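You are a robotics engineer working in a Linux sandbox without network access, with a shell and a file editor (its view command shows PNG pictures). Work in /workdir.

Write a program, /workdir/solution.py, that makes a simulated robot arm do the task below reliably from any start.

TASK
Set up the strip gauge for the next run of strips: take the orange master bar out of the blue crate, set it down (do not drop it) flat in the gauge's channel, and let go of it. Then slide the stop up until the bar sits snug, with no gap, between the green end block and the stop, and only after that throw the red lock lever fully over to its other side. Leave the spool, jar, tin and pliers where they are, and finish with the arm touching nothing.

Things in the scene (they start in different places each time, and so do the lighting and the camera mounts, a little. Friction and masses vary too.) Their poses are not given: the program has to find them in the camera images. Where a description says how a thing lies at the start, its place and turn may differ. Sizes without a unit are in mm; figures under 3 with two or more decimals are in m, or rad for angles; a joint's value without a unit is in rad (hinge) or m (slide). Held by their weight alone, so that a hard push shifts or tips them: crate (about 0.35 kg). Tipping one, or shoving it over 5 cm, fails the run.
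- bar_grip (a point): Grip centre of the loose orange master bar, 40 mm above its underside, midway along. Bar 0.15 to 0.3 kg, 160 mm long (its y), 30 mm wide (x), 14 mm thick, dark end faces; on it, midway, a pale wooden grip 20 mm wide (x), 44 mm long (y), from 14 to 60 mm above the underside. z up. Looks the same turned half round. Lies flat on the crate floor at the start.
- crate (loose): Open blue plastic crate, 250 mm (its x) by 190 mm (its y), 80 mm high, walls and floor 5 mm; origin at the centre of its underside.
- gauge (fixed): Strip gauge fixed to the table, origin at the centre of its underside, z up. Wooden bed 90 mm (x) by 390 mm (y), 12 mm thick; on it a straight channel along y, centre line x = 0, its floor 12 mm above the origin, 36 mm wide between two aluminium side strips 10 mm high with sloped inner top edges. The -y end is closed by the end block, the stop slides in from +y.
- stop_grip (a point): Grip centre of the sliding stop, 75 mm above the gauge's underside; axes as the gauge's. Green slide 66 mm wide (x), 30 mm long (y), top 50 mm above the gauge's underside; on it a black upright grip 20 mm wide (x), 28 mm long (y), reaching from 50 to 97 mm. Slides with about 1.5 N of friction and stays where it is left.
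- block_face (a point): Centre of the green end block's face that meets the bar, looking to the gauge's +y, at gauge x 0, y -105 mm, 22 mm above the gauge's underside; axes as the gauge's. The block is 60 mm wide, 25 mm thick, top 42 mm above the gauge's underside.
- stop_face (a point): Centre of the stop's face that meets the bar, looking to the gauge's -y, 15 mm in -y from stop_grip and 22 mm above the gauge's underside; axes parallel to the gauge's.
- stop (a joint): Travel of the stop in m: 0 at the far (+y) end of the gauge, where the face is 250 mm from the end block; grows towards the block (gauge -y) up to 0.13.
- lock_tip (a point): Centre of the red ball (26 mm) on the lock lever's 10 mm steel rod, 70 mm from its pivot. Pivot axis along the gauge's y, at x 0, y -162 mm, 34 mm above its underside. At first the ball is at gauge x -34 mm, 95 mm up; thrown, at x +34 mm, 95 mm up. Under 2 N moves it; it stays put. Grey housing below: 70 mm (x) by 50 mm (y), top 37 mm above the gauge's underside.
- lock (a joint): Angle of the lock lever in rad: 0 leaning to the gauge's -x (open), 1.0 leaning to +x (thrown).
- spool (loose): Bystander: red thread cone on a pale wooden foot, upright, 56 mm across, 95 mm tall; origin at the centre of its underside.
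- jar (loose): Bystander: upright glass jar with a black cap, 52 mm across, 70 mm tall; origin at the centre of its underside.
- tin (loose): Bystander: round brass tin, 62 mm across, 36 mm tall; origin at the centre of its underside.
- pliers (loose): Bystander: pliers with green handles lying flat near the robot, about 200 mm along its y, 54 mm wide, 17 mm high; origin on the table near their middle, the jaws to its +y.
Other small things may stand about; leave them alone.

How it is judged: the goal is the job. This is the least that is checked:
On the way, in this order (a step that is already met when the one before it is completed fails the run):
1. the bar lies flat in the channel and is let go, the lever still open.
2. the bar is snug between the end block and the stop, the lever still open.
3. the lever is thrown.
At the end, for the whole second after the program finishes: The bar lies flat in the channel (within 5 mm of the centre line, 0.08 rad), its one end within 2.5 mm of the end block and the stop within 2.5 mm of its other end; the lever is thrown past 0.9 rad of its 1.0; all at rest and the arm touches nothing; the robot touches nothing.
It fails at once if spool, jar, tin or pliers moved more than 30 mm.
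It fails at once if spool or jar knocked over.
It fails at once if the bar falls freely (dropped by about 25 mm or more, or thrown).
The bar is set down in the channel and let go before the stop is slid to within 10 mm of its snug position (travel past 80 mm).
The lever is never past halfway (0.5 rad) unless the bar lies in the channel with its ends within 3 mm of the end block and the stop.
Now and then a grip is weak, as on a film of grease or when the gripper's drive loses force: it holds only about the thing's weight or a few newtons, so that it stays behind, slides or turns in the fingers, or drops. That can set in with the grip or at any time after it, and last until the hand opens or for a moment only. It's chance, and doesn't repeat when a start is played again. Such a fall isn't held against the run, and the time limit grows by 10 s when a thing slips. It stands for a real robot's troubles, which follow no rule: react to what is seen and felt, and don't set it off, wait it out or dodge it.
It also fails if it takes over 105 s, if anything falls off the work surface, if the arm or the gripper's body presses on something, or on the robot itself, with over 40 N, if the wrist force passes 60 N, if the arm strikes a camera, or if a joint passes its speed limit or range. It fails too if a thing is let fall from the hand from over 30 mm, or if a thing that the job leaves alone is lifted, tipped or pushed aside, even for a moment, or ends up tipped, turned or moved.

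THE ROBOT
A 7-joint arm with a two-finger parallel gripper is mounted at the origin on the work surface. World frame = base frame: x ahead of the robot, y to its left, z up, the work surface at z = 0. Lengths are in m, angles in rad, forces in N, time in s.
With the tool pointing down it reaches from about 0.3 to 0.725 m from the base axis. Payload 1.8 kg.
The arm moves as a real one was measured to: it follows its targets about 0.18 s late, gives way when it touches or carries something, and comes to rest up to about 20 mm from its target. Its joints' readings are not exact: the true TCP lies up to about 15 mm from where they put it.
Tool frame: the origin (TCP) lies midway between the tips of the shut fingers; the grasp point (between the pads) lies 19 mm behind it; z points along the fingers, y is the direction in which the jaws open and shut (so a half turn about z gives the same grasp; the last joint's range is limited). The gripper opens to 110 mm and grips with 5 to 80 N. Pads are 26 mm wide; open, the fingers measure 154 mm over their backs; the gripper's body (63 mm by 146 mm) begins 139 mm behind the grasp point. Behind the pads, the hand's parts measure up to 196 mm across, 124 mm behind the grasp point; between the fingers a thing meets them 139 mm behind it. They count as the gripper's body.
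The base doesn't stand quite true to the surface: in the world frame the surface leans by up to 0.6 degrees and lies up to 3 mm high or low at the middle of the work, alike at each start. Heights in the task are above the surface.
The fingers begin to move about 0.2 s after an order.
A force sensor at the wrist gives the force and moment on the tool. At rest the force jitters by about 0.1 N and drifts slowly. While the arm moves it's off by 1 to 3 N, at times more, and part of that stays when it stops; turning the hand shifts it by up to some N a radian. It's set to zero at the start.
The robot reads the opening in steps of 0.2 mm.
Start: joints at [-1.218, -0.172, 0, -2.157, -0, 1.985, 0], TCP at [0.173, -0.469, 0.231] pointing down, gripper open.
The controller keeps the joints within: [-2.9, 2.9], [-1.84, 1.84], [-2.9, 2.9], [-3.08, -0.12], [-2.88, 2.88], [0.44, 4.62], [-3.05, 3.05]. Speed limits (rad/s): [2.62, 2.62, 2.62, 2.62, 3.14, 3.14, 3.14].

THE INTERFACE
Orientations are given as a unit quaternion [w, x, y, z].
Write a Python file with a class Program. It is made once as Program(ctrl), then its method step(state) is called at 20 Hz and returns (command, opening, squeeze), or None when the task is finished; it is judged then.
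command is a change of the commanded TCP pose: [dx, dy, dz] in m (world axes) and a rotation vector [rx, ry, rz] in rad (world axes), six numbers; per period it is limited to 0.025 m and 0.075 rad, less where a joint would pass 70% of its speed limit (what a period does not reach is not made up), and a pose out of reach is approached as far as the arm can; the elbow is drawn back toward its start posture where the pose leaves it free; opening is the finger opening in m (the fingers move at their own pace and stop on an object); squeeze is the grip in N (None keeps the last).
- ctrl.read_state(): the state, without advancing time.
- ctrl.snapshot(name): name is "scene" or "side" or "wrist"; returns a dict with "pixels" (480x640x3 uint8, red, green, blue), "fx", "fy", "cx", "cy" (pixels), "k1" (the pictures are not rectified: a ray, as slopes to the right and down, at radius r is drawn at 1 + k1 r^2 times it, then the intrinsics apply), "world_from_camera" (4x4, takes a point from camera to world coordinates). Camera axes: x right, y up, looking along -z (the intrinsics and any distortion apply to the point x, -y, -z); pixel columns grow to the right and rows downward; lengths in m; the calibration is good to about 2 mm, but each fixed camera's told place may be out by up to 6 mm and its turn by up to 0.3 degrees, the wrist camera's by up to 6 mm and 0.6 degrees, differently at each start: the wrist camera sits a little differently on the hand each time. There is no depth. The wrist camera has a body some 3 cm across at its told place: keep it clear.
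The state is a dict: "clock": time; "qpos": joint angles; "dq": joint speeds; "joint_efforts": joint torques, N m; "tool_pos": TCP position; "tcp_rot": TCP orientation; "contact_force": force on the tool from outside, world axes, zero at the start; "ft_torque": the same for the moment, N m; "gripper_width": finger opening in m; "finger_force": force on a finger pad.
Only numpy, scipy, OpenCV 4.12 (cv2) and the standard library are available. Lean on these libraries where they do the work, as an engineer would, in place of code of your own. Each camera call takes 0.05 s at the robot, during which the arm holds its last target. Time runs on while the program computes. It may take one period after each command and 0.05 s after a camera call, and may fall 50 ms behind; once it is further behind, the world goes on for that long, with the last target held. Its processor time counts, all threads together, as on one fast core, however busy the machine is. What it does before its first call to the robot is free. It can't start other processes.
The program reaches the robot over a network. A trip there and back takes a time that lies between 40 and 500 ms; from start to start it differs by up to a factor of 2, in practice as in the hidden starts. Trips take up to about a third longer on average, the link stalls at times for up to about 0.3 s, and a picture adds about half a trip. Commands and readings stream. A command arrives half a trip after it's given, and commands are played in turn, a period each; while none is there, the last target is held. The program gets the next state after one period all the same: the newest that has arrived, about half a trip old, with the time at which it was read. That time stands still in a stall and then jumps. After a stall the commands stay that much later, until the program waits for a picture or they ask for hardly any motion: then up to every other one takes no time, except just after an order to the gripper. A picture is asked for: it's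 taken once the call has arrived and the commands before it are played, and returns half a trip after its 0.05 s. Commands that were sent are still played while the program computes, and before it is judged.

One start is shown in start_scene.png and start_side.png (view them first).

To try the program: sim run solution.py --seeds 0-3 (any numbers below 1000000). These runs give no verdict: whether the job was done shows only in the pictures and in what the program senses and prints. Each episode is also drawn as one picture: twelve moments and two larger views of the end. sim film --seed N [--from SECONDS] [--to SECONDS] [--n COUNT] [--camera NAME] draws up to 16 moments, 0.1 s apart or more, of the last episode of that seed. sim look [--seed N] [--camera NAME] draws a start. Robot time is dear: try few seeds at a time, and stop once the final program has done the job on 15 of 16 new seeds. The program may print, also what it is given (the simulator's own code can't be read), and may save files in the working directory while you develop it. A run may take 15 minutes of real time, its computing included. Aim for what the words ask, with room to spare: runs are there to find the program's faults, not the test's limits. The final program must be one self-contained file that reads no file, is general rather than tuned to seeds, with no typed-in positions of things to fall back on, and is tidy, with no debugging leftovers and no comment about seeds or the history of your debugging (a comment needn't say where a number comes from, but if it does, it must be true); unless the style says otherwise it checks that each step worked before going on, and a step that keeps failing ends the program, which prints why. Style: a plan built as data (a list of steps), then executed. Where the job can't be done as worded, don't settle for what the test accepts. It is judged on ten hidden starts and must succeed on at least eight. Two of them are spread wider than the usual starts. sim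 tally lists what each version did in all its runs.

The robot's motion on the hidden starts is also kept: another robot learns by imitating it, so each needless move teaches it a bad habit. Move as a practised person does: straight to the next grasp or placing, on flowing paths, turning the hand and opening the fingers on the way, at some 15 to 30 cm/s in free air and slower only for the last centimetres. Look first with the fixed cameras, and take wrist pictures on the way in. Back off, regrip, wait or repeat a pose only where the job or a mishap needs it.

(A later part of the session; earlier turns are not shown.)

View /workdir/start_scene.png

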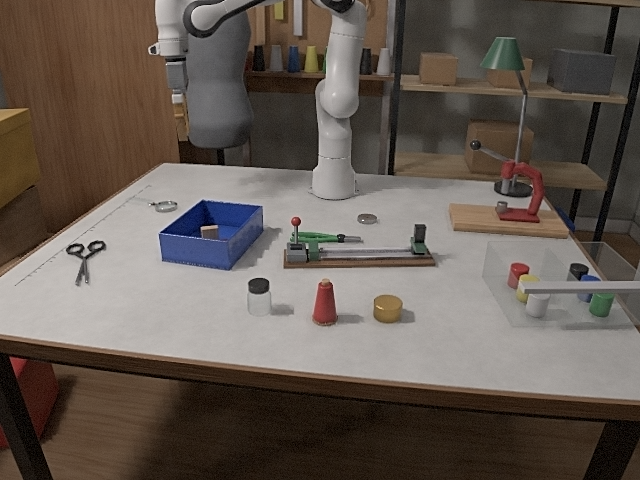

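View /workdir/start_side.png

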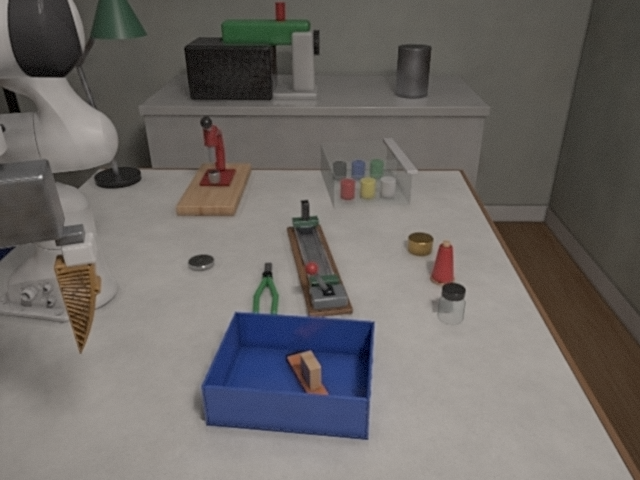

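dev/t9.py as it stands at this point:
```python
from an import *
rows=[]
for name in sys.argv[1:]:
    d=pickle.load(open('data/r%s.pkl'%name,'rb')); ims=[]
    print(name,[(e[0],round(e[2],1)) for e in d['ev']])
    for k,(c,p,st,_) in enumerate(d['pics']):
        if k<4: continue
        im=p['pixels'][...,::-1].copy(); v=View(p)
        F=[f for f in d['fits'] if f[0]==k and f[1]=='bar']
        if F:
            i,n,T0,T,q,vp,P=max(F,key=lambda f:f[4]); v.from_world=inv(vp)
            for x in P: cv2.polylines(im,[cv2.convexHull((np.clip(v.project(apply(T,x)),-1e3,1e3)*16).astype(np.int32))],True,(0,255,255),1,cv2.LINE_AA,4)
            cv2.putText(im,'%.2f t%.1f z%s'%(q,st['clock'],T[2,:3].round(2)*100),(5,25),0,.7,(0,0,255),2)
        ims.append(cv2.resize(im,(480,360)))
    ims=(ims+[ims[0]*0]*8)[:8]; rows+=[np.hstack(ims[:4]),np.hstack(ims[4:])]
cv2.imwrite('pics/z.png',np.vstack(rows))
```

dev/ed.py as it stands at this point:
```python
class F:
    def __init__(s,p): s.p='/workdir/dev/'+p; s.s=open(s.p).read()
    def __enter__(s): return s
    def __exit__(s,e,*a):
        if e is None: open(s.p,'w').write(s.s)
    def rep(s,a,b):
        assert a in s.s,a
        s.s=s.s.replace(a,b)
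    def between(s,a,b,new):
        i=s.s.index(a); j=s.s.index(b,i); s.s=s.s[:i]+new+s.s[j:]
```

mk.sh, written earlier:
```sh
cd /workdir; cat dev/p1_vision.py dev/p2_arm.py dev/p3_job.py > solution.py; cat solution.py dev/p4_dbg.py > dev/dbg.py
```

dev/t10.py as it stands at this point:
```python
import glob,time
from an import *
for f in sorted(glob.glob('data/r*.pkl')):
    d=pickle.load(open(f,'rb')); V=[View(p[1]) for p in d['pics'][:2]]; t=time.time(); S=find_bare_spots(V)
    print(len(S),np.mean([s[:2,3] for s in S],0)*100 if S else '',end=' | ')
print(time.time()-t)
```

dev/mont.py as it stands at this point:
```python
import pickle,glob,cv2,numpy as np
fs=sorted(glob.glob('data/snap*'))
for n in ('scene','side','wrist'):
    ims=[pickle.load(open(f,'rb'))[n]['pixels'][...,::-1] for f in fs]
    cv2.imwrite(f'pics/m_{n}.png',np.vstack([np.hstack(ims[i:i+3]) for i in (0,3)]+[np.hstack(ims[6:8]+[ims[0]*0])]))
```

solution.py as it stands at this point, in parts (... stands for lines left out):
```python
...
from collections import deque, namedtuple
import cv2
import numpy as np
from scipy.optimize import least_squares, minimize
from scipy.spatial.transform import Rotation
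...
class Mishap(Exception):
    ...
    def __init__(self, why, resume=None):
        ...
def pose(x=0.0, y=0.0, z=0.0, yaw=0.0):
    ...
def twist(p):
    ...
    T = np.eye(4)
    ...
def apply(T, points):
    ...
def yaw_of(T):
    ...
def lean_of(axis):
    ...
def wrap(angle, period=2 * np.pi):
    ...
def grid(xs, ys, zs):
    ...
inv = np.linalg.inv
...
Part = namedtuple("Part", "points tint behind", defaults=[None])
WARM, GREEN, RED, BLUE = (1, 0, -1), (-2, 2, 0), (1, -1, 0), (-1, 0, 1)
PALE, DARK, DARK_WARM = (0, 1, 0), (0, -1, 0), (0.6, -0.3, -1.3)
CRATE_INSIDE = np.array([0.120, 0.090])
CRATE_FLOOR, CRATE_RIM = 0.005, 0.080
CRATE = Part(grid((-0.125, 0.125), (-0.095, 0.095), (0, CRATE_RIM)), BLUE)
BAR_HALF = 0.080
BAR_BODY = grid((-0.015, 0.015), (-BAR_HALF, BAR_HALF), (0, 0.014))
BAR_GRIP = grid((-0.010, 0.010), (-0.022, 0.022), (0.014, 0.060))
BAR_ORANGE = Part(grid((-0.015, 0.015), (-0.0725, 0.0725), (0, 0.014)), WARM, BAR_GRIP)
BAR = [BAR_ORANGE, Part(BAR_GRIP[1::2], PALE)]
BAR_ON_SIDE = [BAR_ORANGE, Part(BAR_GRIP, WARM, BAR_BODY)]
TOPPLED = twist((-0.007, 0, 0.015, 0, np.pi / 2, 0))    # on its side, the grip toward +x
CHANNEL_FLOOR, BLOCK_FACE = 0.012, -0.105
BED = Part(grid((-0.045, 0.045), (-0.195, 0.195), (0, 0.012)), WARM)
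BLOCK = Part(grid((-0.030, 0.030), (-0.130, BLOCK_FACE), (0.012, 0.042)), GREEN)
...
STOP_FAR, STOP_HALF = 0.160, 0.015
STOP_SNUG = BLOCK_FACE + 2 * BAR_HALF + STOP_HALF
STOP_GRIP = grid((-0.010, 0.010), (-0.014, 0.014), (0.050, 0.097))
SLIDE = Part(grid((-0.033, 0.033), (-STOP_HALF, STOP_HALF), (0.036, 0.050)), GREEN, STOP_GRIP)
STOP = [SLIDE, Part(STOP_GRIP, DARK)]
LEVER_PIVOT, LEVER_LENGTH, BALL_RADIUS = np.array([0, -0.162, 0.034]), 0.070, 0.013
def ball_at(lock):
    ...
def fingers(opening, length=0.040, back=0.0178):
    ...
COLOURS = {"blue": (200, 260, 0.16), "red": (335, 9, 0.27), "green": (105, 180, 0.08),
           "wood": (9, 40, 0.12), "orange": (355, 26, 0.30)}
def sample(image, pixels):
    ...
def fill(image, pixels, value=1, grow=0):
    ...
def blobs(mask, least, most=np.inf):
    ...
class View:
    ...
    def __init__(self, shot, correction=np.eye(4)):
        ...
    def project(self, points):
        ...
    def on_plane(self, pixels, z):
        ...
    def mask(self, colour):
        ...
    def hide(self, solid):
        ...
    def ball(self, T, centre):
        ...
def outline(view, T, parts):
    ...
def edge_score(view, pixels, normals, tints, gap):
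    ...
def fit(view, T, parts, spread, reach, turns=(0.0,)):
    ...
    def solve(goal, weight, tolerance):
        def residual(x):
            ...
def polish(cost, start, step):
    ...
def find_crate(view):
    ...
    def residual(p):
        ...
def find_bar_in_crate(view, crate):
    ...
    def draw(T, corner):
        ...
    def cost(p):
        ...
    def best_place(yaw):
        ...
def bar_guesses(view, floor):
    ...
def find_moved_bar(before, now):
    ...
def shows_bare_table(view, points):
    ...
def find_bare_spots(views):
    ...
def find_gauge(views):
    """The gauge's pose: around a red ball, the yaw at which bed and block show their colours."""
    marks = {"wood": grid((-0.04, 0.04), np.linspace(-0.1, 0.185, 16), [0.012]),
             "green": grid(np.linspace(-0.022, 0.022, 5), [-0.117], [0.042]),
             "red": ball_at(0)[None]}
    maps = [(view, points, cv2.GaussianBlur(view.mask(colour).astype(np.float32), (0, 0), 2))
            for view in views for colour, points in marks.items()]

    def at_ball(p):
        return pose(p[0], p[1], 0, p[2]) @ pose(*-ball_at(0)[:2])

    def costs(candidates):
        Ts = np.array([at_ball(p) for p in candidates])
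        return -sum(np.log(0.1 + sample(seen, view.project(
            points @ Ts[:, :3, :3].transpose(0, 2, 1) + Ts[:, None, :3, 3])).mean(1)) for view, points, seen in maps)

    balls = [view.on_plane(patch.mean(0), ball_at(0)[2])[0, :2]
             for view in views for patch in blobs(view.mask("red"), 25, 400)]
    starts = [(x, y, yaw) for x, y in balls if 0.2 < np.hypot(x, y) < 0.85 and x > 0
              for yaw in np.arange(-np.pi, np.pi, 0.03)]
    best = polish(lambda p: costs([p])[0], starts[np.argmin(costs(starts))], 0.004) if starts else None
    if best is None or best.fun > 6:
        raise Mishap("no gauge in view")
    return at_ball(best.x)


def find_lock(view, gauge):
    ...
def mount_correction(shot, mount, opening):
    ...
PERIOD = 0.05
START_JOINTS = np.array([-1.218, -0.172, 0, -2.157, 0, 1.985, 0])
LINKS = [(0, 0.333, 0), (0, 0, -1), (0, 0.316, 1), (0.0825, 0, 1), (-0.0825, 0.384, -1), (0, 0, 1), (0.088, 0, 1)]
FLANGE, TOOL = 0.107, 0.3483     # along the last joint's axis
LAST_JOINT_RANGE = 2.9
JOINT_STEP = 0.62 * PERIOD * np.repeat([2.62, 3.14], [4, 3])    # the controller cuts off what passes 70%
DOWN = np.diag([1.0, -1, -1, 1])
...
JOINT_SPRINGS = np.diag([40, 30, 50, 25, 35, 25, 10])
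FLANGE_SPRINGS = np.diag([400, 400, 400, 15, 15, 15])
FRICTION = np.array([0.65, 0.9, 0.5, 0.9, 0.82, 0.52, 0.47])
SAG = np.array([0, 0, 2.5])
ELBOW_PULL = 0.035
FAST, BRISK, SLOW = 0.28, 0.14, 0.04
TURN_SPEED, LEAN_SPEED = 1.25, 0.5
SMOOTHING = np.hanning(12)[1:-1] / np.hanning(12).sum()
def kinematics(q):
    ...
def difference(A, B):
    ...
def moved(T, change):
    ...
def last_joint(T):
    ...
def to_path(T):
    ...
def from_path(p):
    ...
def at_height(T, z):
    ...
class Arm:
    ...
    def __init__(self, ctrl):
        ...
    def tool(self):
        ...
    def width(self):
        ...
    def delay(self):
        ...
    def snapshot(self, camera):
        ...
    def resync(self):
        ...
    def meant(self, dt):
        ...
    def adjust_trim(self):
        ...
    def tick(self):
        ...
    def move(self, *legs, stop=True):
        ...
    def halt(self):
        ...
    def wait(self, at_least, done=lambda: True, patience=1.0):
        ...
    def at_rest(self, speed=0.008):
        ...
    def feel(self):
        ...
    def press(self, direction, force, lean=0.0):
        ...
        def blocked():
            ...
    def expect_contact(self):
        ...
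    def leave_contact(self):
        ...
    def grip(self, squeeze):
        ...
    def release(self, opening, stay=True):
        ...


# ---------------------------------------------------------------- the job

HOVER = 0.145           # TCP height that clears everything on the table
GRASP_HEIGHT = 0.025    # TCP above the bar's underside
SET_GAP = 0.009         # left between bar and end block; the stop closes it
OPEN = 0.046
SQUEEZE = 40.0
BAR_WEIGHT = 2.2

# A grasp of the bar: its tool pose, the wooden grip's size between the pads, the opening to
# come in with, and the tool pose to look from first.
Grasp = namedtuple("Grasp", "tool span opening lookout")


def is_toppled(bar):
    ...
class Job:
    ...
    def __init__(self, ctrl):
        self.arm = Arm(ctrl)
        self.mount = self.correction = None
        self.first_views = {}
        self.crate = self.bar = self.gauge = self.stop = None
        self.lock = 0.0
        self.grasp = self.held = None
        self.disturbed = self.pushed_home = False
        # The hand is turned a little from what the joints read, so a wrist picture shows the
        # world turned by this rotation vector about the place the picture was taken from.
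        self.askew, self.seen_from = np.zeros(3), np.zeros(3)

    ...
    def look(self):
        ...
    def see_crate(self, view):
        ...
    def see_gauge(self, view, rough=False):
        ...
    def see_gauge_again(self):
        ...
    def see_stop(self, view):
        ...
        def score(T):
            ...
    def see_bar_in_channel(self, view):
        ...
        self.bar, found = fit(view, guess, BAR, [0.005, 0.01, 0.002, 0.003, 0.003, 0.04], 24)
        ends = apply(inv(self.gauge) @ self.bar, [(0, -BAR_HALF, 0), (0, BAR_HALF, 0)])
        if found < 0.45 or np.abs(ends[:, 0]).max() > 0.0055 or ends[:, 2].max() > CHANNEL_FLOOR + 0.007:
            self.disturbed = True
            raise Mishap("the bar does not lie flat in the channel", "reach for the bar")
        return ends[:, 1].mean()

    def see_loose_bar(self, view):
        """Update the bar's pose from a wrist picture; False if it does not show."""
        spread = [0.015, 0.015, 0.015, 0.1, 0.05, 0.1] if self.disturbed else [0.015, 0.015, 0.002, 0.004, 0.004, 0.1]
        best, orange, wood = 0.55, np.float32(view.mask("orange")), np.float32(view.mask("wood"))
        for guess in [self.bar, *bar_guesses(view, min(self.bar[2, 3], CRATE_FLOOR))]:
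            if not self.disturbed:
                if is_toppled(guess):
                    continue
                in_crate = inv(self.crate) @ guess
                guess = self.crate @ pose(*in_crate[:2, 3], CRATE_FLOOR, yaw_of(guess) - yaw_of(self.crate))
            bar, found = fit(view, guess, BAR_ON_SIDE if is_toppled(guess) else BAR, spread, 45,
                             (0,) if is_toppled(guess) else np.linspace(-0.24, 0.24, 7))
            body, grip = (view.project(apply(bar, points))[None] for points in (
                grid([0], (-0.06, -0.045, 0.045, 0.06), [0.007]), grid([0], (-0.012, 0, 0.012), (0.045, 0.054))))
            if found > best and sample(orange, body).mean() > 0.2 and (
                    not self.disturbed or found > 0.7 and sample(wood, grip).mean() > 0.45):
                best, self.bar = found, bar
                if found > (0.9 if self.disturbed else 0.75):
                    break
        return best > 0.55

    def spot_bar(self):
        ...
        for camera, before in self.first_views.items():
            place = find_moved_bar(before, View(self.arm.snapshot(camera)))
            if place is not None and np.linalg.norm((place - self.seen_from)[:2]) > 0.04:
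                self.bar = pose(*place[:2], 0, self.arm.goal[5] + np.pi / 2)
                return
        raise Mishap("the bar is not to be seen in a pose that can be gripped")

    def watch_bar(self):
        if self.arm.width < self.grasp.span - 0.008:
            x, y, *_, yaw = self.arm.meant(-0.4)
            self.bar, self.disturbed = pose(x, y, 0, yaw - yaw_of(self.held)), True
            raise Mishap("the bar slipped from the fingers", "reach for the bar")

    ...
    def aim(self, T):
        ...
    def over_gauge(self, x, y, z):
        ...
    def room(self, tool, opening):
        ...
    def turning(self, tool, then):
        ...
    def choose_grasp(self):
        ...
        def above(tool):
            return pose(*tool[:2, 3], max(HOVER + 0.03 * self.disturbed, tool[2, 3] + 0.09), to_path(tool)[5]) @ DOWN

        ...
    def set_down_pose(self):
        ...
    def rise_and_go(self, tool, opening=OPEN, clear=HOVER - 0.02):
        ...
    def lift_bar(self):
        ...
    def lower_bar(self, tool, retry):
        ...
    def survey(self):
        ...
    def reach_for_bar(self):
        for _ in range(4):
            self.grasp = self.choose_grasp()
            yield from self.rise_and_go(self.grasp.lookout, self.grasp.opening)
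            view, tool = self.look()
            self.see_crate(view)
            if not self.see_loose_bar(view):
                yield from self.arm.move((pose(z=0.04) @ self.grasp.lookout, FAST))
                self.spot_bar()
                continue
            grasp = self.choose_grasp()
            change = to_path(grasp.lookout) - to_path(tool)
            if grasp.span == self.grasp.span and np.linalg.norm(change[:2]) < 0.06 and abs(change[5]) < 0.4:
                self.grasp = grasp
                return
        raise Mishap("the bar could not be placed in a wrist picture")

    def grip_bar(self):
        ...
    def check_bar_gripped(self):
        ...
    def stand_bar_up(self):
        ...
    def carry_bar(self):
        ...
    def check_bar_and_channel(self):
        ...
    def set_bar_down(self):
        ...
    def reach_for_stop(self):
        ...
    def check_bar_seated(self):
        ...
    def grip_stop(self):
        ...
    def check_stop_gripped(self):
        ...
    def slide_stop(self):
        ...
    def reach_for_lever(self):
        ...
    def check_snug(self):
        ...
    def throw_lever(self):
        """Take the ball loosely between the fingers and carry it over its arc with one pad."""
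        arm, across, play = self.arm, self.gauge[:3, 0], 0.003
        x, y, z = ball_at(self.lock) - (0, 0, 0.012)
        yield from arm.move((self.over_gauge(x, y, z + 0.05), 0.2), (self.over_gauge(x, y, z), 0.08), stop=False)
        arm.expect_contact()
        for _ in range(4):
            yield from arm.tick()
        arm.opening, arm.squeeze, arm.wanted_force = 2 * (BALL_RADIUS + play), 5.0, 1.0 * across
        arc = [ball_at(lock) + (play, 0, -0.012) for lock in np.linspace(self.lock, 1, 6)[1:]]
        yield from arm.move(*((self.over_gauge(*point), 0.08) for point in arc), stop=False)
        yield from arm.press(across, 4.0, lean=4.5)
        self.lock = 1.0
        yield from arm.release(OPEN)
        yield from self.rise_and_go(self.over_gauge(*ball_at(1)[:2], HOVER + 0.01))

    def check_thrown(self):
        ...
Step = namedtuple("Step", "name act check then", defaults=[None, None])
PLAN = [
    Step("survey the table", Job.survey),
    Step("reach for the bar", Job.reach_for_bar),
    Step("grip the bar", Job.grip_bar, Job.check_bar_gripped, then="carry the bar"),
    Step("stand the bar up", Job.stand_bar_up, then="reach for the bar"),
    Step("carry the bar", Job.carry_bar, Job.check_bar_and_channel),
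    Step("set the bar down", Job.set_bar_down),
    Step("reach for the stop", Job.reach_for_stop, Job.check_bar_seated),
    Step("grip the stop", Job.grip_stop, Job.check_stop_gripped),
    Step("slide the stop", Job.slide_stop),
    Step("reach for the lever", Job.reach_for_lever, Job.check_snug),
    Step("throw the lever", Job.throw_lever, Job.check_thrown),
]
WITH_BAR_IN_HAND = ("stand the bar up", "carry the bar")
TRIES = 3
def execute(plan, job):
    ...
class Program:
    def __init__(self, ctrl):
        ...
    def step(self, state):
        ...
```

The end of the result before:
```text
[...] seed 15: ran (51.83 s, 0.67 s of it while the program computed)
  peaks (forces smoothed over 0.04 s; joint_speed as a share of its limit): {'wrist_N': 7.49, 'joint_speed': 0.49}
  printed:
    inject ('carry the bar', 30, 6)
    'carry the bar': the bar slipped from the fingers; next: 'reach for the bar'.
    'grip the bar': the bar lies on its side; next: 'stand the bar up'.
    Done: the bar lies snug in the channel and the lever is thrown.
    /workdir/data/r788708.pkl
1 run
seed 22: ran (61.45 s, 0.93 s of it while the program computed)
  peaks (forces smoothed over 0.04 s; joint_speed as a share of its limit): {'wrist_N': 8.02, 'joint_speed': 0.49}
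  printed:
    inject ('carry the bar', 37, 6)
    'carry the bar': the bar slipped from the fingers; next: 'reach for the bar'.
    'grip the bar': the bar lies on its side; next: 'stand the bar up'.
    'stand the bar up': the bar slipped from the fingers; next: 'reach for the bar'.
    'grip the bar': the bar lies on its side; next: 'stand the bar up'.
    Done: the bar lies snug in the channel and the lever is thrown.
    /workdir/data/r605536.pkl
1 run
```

```bash
cd /workdir; python3 dev/t9.py 605536; python3 dev/an.py 605536 | grep -v pic; sim film --seed 22 --from 15 --to 45 --n 16 --camera scene
```

View /workdir/pics/p.png

View /workdir/pics/z.png

```text
605536 [('survey the table', 0.0), ('reach for the bar', 1.5), ('grip the bar', 4.2), ('carry the bar', 6.3), ('reach for the bar', 9.3), ('grip the bar', 15.3), ('stand the bar up', 17.9), ('reach for the bar', 19.1), ('grip the bar', 23.8), ('stand the bar up', 26.3), ('reach for the bar', 35.4), ('grip the bar', 38.6), ('carry the bar', 40.9), ('set the bar down', 44.5), ('reach for the stop', 46.9), ('grip the stop', 48.9), ('slide the stop', 50.8), ('reach for the lever', 53.0), ('throw the lever', 54.8), ('end', 59.9)]
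605536 delay 0.5671428571428572
    0.0 survey the table     err [-0.7  1.6 -1.6  3.3  1.2  0.7] lock 0.00 
    1.5 reach for the bar    err [-0.7  1.6 -1.6  3.3  1.2  0.7] lock 0.00 
    4.2 grip the bar         err [ 1.7  4.5 -3.1  1.2  1.1  8.2] lock 0.00 
    6.3 carry the bar        err [-0.6  0.7 -1.2  1.3  2.  -1.6] lock 0.00 [   0.    -0.    25.     0.     0.  1570.8]
    9.3 reach for the bar    err [ -2.    1.3   5.9  -3.3  -8.5 -11.9] lock 0.00 
   15.3 grip the bar         err [ -0.6   3.3  -0.8   3.6   1.  -10.4] lock 0.00 
   17.9 stand the bar up     err [-0.2 -1.7 -0.1 -2.4 -2.9  0.2] lock 0.00 
   19.1 reach for the bar    err [ 3.6 -2.1  4.7 -1.  -4.1 -1.9] lock 0.00 
   23.8 grip the bar         err [ -0.2   1.7  -0.5   3.9   3.5 -13.7] lock 0.00 
   26.3 stand the bar up     err [-0.7 -2.6 -0.7 -0.1 -0.8  0.2] lock 0.00 
   35.4 reach for the bar    err [ -0.2  -4.7   8.3 -11.6 -21.2 -10.3] lock 0.00 
   38.6 grip the bar         err [  4.6  -3.2   1.3  -5.   -4.5 -12.3] lock 0.00 
   40.9 carry the bar        err [-0.9 -0.6 -1.3 -2.9 -1.2  1.5] lock 0.00 [  -0.    -0.    25.    -0.    -0.  1570.8]
   44.5 set the bar down     err [-1.9 -1.4 -5.8 -3.9  7.8 18.6] lock 0.00 [  -1.7    0.    22.4    0.7    0.6 1567. ]
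   46.9 reach for the stop   err [ 0.3  0.3  8.   0.6 -2.8 -8.8] lock 0.00 
   48.9 grip the stop        err [-3.   4.4  2.1 -0.6 -1.  -5.1] lock 0.00 
   50.8 slide the stop       err [-0.2 -0.9 -1.1 -3.5  2.  -5.2] lock 0.00 
   53.0 reach for the lever  err [-0.1 -1.7 -1.  -1.7  5.5 -7.2] lock 0.00 
   54.8 throw the lever      err [ 2.5 -6.4  2.6 -1.7  0.4 -9.2] lock 0.00 
   59.9 end                  err [-0.   0.8 -0.5 -1.2  1.2 -4.4] lock 1.00 
picture: /workdir/pics/part_1_22.png
```

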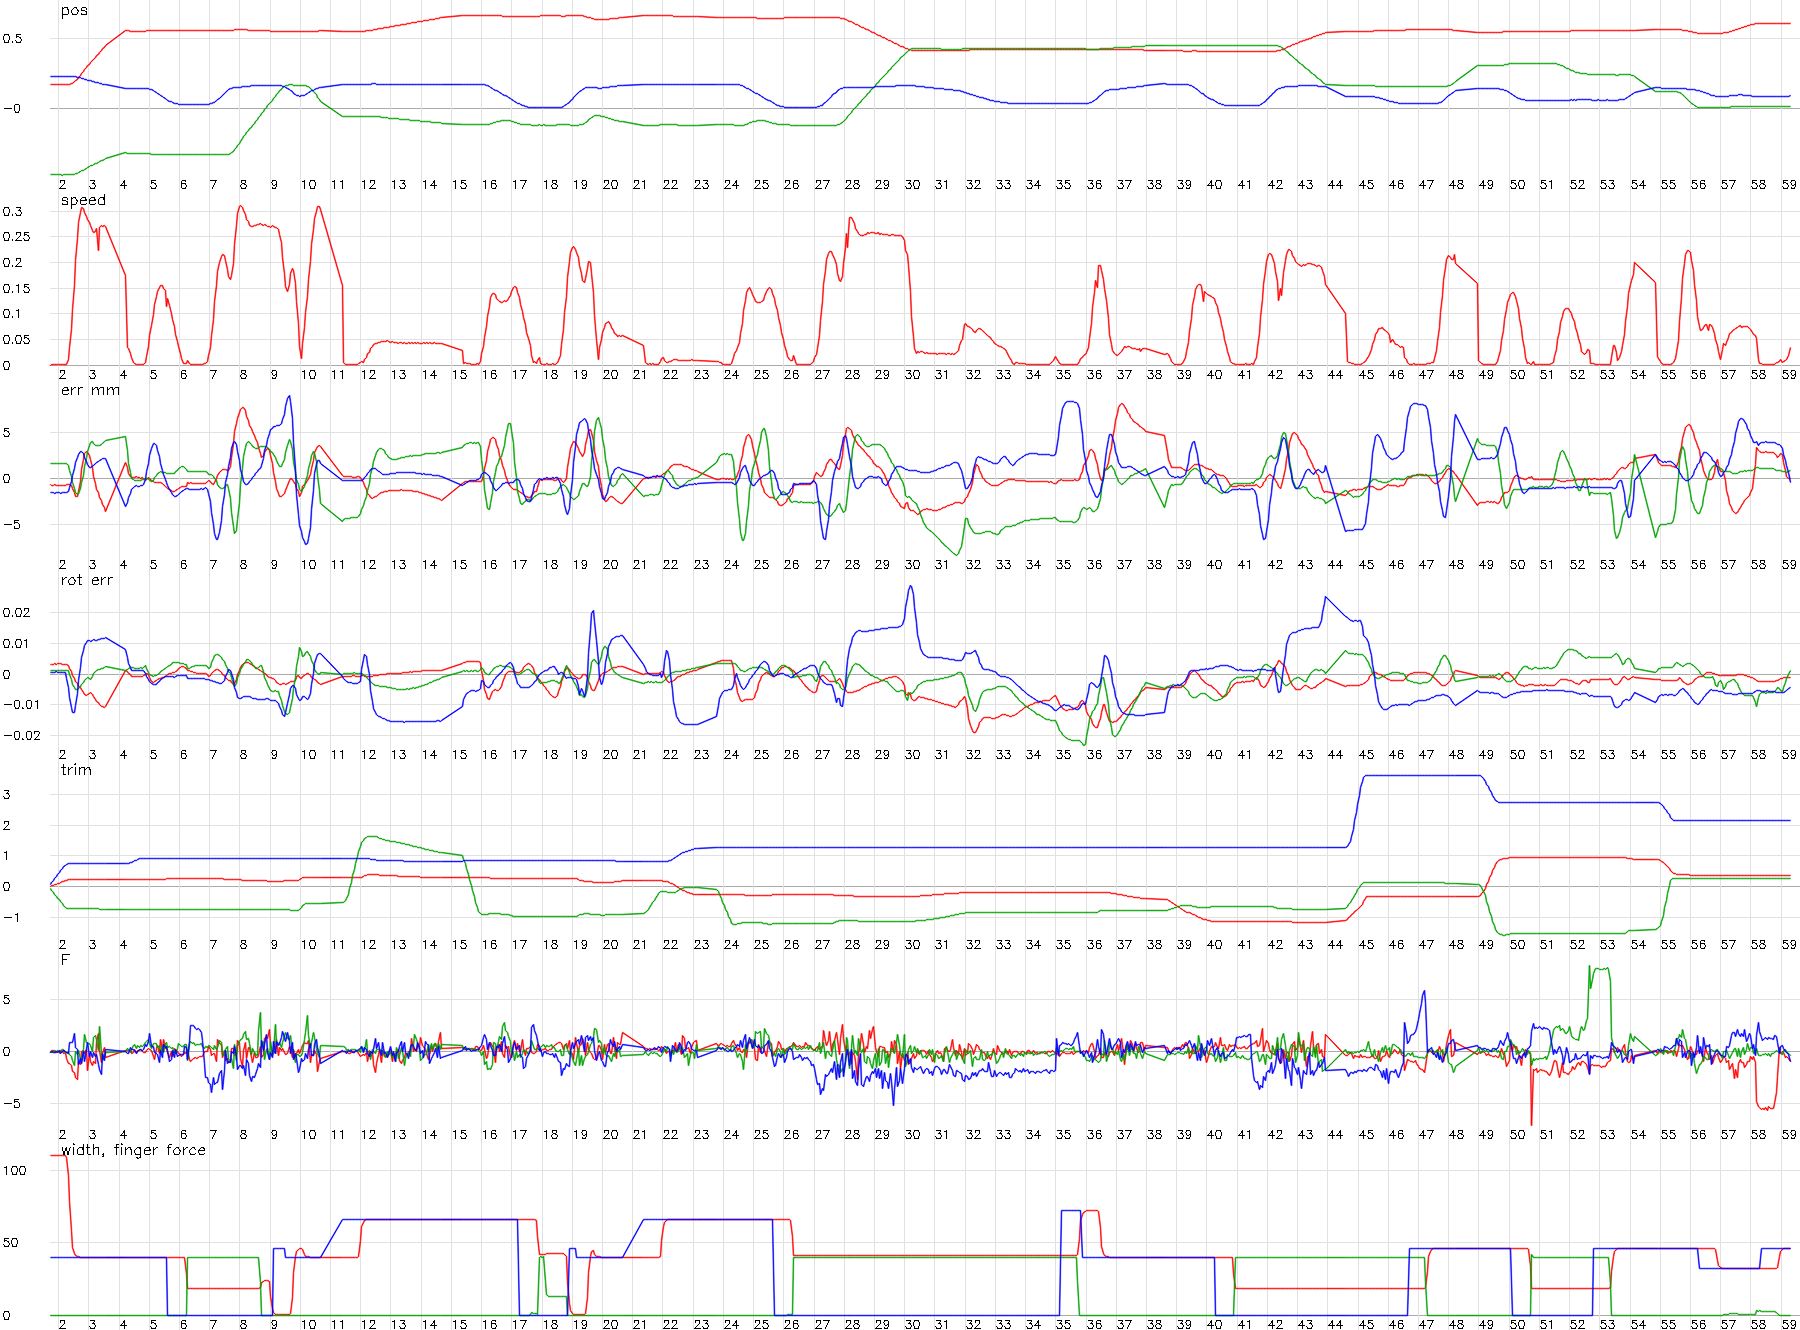

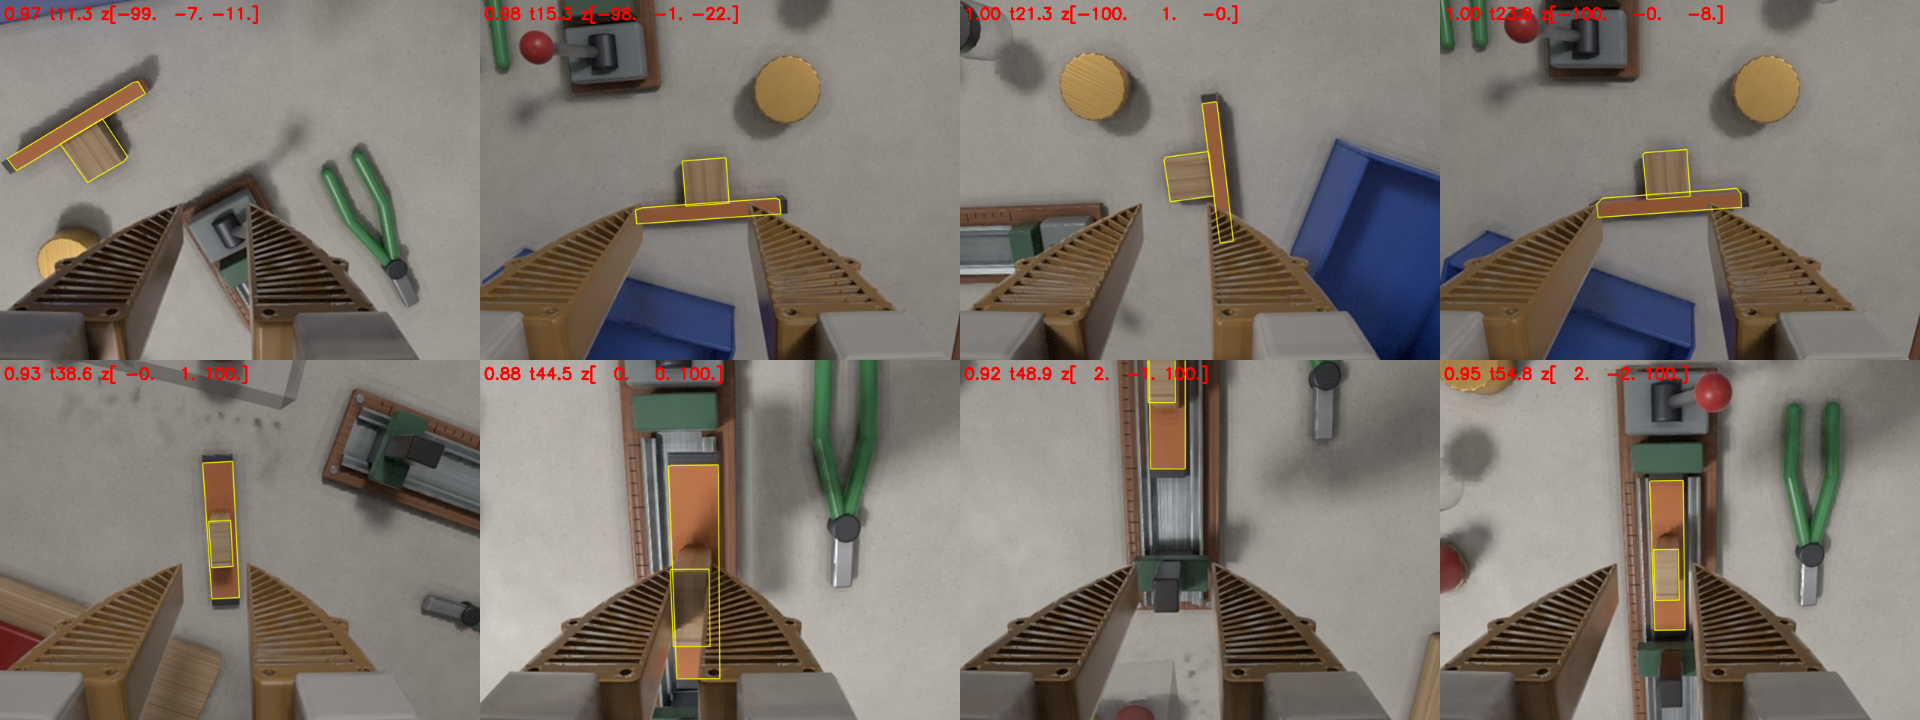

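```bash
cd /workdir/dev; python3 - <<'E'
from ed import F
with F('p3_job.py') as f:
    f.rep('''            x, y, *_, yaw = self.arm.meant(-0.4)
            self.bar, self.disturbed = pose(x, y, 0, yaw - yaw_of(self.held)), True
''','''            self.bar = at_height(from_path(self.arm.meant(-0.4)) @ self.held, self.bar[2, 3])
            self.disturbed = True
''')
    f.between("    def see_loose_bar(","    def watch_bar(",'''    def see_bar_in_crate(self, view):
        """Update the pose of the bar as it lies at the start; False if it does not show."""
        best = 0.55
        for guess in [self.bar, *(T for T in bar_guesses(view, CRATE_FLOOR) if not is_toppled(T))]:
            x, y, _ = apply(inv(self.crate), guess[:3, 3])
            on_floor = self.crate @ pose(x, y, CRATE_FLOOR, yaw_of(guess) - yaw_of(self.crate))
            bar, found = fit(view, on_floor, BAR, [0.015, 0.015, 0.002, 0.004, 0.004, 0.1], 45, BAR_TURNS)
            if found > best:
                best, self.bar = found, bar
            if best > 0.75:
                break
        return best > 0.55

    def see_fallen_bar(self, view):
        """Update the pose of a bar that may lie anywhere, tilted or toppled; False if it does not show."""
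        def shows(colour, bar, points):
            return sample(np.float32(view.mask(colour)), view.project(apply(bar, points))[None]).mean() > 0.24

        best = 0.65
        for guess in [self.bar, *bar_guesses(view, 0.0)]:
            parts, turns = (BAR_ON_SIDE, (0,)) if is_toppled(guess) else (BAR, BAR_TURNS)
            bar, found = fit(view, guess, parts, [0.015, 0.015, 0.015, 0.1, 0.05, 0.1], 45, turns)
            if (found > best and shows("orange", bar, grid([0], (-0.06, -0.045, 0.045, 0.06), [0.007]))
                    and shows("wood", bar, grid([0], (-0.012, 0, 0.012), (0.045, 0.054)))):
                best, self.bar = found, bar
            if best > 0.9:
                break
        return best > 0.65

    def spot_bar(self):
        """Get the place of a bar that has fallen out of the wrist camera's sight."""
        for camera, before in self.first_views.items():
            place = find_moved_bar(before, View(self.arm.snapshot(camera)))
            if place is not None and np.linalg.norm((place - self.seen_from)[:2]) > 0.06:
                self.bar, self.disturbed = pose(*place[:2], 0, self.arm.goal[5] + np.pi / 2), True
                return
        raise Mishap("the bar is not to be seen in a pose that can be gripped")

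''')
    f.rep("OPEN = 0.046\n","OPEN = 0.046\nBAR_TURNS = np.linspace(-0.24, 0.24, 7)\n")
    f.rep('''            if not self.see_loose_bar(view):
                yield from self.arm.move((pose(z=0.04) @ self.grasp.lookout, FAST))
                self.spot_bar()
''','''            if not (self.see_fallen_bar if self.disturbed else self.see_bar_in_crate)(view):
                self.misses += 1
                self.spot_bar()
''')
    f.rep("            return pose(*tool[:2, 3], max(HOVER + 0.03 * self.disturbed, tool[2, 3] + 0.09), to_path(tool)[5]) @ DOWN","            height = HOVER + 0.03 * min(self.disturbed + self.misses, 3)\n            return pose(*tool[:2, 3], max(height, tool[2, 3] + 0.09), to_path(tool)[5]) @ DOWN")
    f.rep("        self.disturbed = self.pushed_home = False\n","        self.disturbed = False      # the bar is no longer as it lay at the start\n        self.misses = 0             # wrist pictures without the bar; after each, look from higher up\n        self.pushed_home = False    # the stop was felt to come up hard against the bar\n")
    f.rep("for _ in range(4):\n            self.grasp","for _ in range(3):\n            self.grasp")
with F('p1_vision.py') as f:
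    f.rep("best.fun > 6","best.fun > 8")
E
cd ..; sh dev/mk.sh; cat > dev/t11.py <<'E'
import glob
src=open('solution.py').read().replace("    best = polish(lambda p: costs([p])[0]","    c=costs(starts);S=np.array(starts);b=S[c.argmin()];far=(np.hypot(*(S-b)[:,:2].T)>.04)|(np.abs(wrap(S[:,2]-b[2]))>.3);print('%.1f/%.1f'%(c.min(),c[far].min()),end='  ')\n    best = polish(lambda p: costs([p])[0]")
exec(src); import pickle
for f in sorted(glob.glob('data/r*.pkl'))+sorted(glob.glob('data/snap*')):
    d=pickle.load(open(f,'rb')); S=[d['pics'][i][1] for i in (0,1)] if 'pics' in d else [d['scene'],d['side']]
    find_gauge([View(s) for s in S])
E
python3 dev/t11.py; echo; sed -n '/the arm$/,$p' solution.py | head -230
```

```text
3.7/6.2  3.2/5.0  2.8/5.1  4.0/5.8  1.4/3.6  0.9/3.0  3.2/5.0  1.4/2.9  3.0/4.9  0.8/2.8  1.8/3.4  0.9/2.9  4.1/6.3  1.7/4.0  1.1/3.5  1.0/3.3  1.1/3.5  4.0/5.8  2.1/4.0  1.0/2.8  2.1/3.6  1.8/3.4  1.0/3.3  2.8/5.1  1.0/3.3  1.1/3.5  1.0/3.3  1.3/3.6  2.0/5.4  1.9/2.9  3.2/5.0  1.5/3.7  1.1/3.6  1.2/3.5  1.0/2.9  1.4/3.7  
# ---------------------------------------------------------------- the arm

PERIOD = 0.05
START_JOINTS = np.array([-1.218, -0.172, 0, -2.157, 0, 1.985, 0])
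LINKS = [(0, 0.333, 0), (0, 0, -1), (0, 0.316, 1), (0.0825, 0, 1), (-0.0825, 0.384, -1), (0, 0, 1), (0.088, 0, 1)]
FLANGE, TOOL = 0.107, 0.3483     # along the last joint's axis
LAST_JOINT_RANGE = 2.9
JOINT_STEP = 0.62 * PERIOD * np.repeat([2.62, 3.14], [4, 3])    # the controller cuts off what passes 70%
DOWN = np.diag([1.0, -1, -1, 1])

# The arm's springs, friction and sag, fitted to its recorded motion and torques.
JOINT_SPRINGS = np.diag([40, 30, 50, 25, 35, 25, 10])
FLANGE_SPRINGS = np.diag([400, 400, 400, 15, 15, 15])
FRICTION = np.array([0.65, 0.9, 0.5, 0.9, 0.82, 0.52, 0.47])
SAG = np.array([0, 0, 2.5])
ELBOW_PULL = 0.035

FAST, BRISK, SLOW = 0.28, 0.14, 0.04
TURN_SPEED, LEAN_SPEED = 1.25, 0.5
SMOOTHING = np.hanning(12)[1:-1] / np.hanning(12).sum()


def kinematics(q):
    """The TCP's pose, and the Jacobians of the TCP and of the flange."""
    T, frames = np.eye(4), []
    for (a, d, quarter), angle in zip(LINKS, q):
        c = 1 - abs(quarter)
        T = T @ np.array([[1, 0, 0, a], [0, c, -quarter, 0], [0, quarter, c, 0], [0, 0, 0, 1]]) @ pose(z=d, yaw=angle)
        frames.append(T)
    axes, origins = np.array(frames)[:, :3, 2], np.array(frames)[:, :3, 3]
    return T @ pose(z=TOOL), *(np.c_[np.cross(axes, apply(T, (0, 0, z)) - origins), axes].T for z in (TOOL, FLANGE))


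def difference(A, B):
    """The shift and the rotation vector, in world axes, that take the pose B to A."""
    return np.r_[A[:3, 3] - B[:3, 3], Rotation.from_matrix(A[:3, :3] @ B[:3, :3].T).as_rotvec()]


def moved(T, change):
    """The pose T after a shift and a rotation in world axes."""
    out = twist(np.r_[0, 0, 0, change[3:]]) @ T
    out[:3, 3] = T[:3, 3] + change[:3]
    return out


def last_joint(T):
    """About the angle that the last joint has with the tool at T."""
    return wrap(np.arctan2(T[1, 3], T[0, 3]) - yaw_of(moved(T, np.r_[0, 0, 0, -lean_of(-T[:3, 2])])))


def to_path(T):
    """A tool pose as a path point: place, lean about x and y, and a yaw that the last joint allows."""
    yaw = np.arctan2(T[1, 3], T[0, 3]) - np.clip(last_joint(T), -LAST_JOINT_RANGE, LAST_JOINT_RANGE)
    return np.r_[T[:3, 3], lean_of(-T[:3, 2])[:2], yaw]


def from_path(p):
    return twist(np.r_[p[:5], 0]) @ pose(yaw=p[5]) @ DOWN


def at_height(T, z):
    return pose(z=z - T[2, 3]) @ T


class Arm:
    """Follows smooth paths. The moves are generators that yield one command each period.

    The arm is soft and its joints stick, so each command leads the path by the stretch that
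    the springs need to beat friction and load. A slow trim takes out the error that is left.
    """

    def __init__(self, ctrl):
        self.ctrl = ctrl
        self.state = ctrl.read_state()
        self.q = START_JOINTS.copy()
        self.sent = kinematics(self.q)[0]
        self.goal = to_path(self.sent)
        self.recent = deque([self.goal] * len(SMOOTHING), maxlen=len(SMOOTHING))
        self.history = deque([(self.state["clock"], self.goal)], maxlen=40)
        self.sliding, self.trim = np.zeros(7), np.zeros(6)
        self.force, self.wanted_force = np.zeros(3), np.zeros(3)
        self.felt = deque(maxlen=3)
        self.opening, self.squeeze = self.state["gripper_width"], None
        self.free_from, self.unloaded, self.watch = 0.0, np.zeros(3), None
        self.trips, self.read_at = [], None

    @property
    def tool(self):
        T = pose(*self.state["tool_pos"])
        T[:3, :3] = Rotation.from_quat(self.state["tcp_rot"], scalar_first=True).as_matrix()
        return T

    @property
    def width(self):
        return self.state["gripper_width"]

    @property
    def delay(self):
        """Time from a command to the reading that shows the arm following it."""
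        return np.median(self.trips) + 0.21

    def snapshot(self, camera):
        before = self.ctrl.read_state()["clock"]
        shot = self.ctrl.snapshot(camera)
        self.state = self.ctrl.read_state()
        if len(self.trips) < 3:
            self.trips.append(np.clip((self.state["clock"] - before - PERIOD) / 1.4, 0.04, 0.6))
        return shot

    def resync(self):
        """At rest in free air: if the controller dropped motion at its limits, command it again."""
        error = difference(self.tool, from_path(self.goal))
        if self.at_rest(0.04) and (np.linalg.norm(error[:3]) > 0.018 or np.linalg.norm(error[3:]) > 0.07):
            self.sent = moved(self.sent, error)
            self.free_from = self.state["clock"] + self.delay + 0.3

    def meant(self, dt):
        """The path point that the newest reading should show, dt seconds from now."""
        times, points = map(np.array, zip(*self.history))
        return np.array([np.interp(self.state["clock"] - self.delay + dt, times, column) for column in points.T])

    def adjust_trim(self):
        long_before, before, wanted, after = map(self.meant, (-0.5, -0.15, 0, 0.15))
        velocity = (after - before) / 0.3
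        lately = np.maximum(np.abs(velocity), np.abs(wanted - long_before) / 0.5)
        error = difference(from_path(wanted), self.tool)
        error[:3] -= velocity[:3] * (error[:3] @ velocity[:3]) / (velocity[:3] @ velocity[:3] + 0.01 ** 2)
        error[2] /= 1 + (lately[2] / 0.03) ** 2
        error[5] /= 1 + (lately[5] / 0.05) ** 2
        band = np.repeat([0.0004, 0.003], 3)
        gain = 0.6 / self.delay / (1 + np.sum((lately[:5] / (0.025, 0.025, 0.12, 0.08, 0.08)) ** 2))
        self.trim += gain * PERIOD * (error - np.clip(error, -band, band))
        self.trim = np.clip(self.trim, -np.repeat([0.015, 0.04], 3), np.repeat([0.015, 0.04], 3))

    def tick(self):
        """One period toward the goal."""
        self.state = self.ctrl.read_state()
        if self.state["clock"] != self.read_at:
            self.read_at = self.state["clock"]
            self.felt.append(np.array(self.state["contact_force"]))
            if self.read_at > self.free_from:
                self.adjust_trim()
        self.recent.append(self.goal)
        point = SMOOTHING @ np.array(self.recent)
        self.history.append((max(self.state["clock"], self.history[-1][0] + PERIOD), point))
        target = moved(from_path(point), self.trim)

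        T, J, J_flange = kinematics(self.q)
        inverse = J.T @ inv(J @ J.T + 1e-4 * np.eye(6))
        dq = inverse @ difference(target, T) - (np.eye(7) - inverse @ J)[:, 2] * ELBOW_PULL * self.q[2]
        self.q = self.q + dq / max(1, *np.abs(dq) / JOINT_STEP)
        self.sliding = np.clip(self.sliding + np.clip(dq / 0.0015, -0.5, 0.5), -1, 1)
        self.force += np.clip(self.wanted_force - self.force, -1, 1)
        torque = FRICTION * self.sliding + J[:3].T @ (SAG + self.force)
        lead = J @ np.linalg.solve(JOINT_SPRINGS + J_flange.T @ FLANGE_SPRINGS @ J_flange, torque)

        change = difference(moved(target, lead), self.sent)
        change /= max(1, np.linalg.norm(change[:3]) / 0.024, np.linalg.norm(change[3:]) / 0.073,
                      *np.abs(inverse @ change) / JOINT_STEP)
        self.sent = moved(self.sent, change)
        yield change, self.opening, self.squeeze
        if self.watch:
            self.watch()

    def move(self, *legs, stop=True):
        """Go through the legs, each a tool pose and a speed, rounding the corners."""
        for T, speed in legs:
            start, end = self.goal, to_path(T)
            shift, lean, turn = map(np.linalg.norm, np.split(end - start, [3, 5]))
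            duration = max(shift / speed, lean / LEAN_SPEED, turn / TURN_SPEED)
            n = max(int(np.ceil(duration / PERIOD)), 1)
            for i in range(n):
                self.goal = start + (end - start) * (i + 1) / n
                yield from self.tick()
        if stop:
            yield from self.halt()

    def halt(self):
        while not np.array_equal(self.recent[1], self.goal):
            yield from self.tick()

    def wait(self, at_least, done=lambda: True, patience=1.0):
        """Hold until the readings are `at_least` newer than the last command and `done` holds."""
        ready = self.history[-1][0] + at_least
        while self.state["clock"] < ready or (not done() and self.state["clock"] < ready + patience):
            yield from self.tick()

    def at_rest(self, speed=0.008):
        return np.linalg.norm(kinematics(self.state["qpos"])[1][:3] @ self.state["dq"]) < speed

    def feel(self):
        return np.mean(self.felt, axis=0)

    def press(self, direction, force, lean=0.0):
        """End the move against something; True once it pushes back with `force` and all is still.

        lean: a force to add along the direction as the move ends.
        """
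        def blocked():
            return (self.unloaded - self.feel()) @ direction > force and self.at_rest()

        for _ in range(len(SMOOTHING) // 2):
            yield from self.tick()
        self.wanted_force = self.wanted_force + lean * np.array(direction)
        yield from self.halt()
        yield from self.wait(0, blocked, patience=self.delay + 0.6)
        return blocked()

    def expect_contact(self):
        """Stop trimming, and note what the force sensor reads before the contact."""
        self.free_from, self.unloaded = np.inf, self.feel()

    def leave_contact(self):
        """Trim again, once the readings have caught up with the move out of the contact."""
        self.free_from = min(self.free_from, self.history[-1][0] + self.delay)

    def grip(self, squeeze):
        self.expect_contact()
        self.opening, self.squeeze = 0.0, squeeze
        yield from self.wait(self.delay, lambda: self.state["finger_force"] > 0.6 * squeeze, patience=0.6)

    def release(self, opening, stay=True):
        """Stop leaning and open the fingers; with `stay`, hold where the contact has stopped the hand."""
        if stay:
            self.goal = np.r_[self.tool[:3, 3], self.goal[3:]]
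        self.opening, self.watch, self.wanted_force = opening, None, np.zeros(3)
        for _ in range(5):
            yield from self.tick()
```

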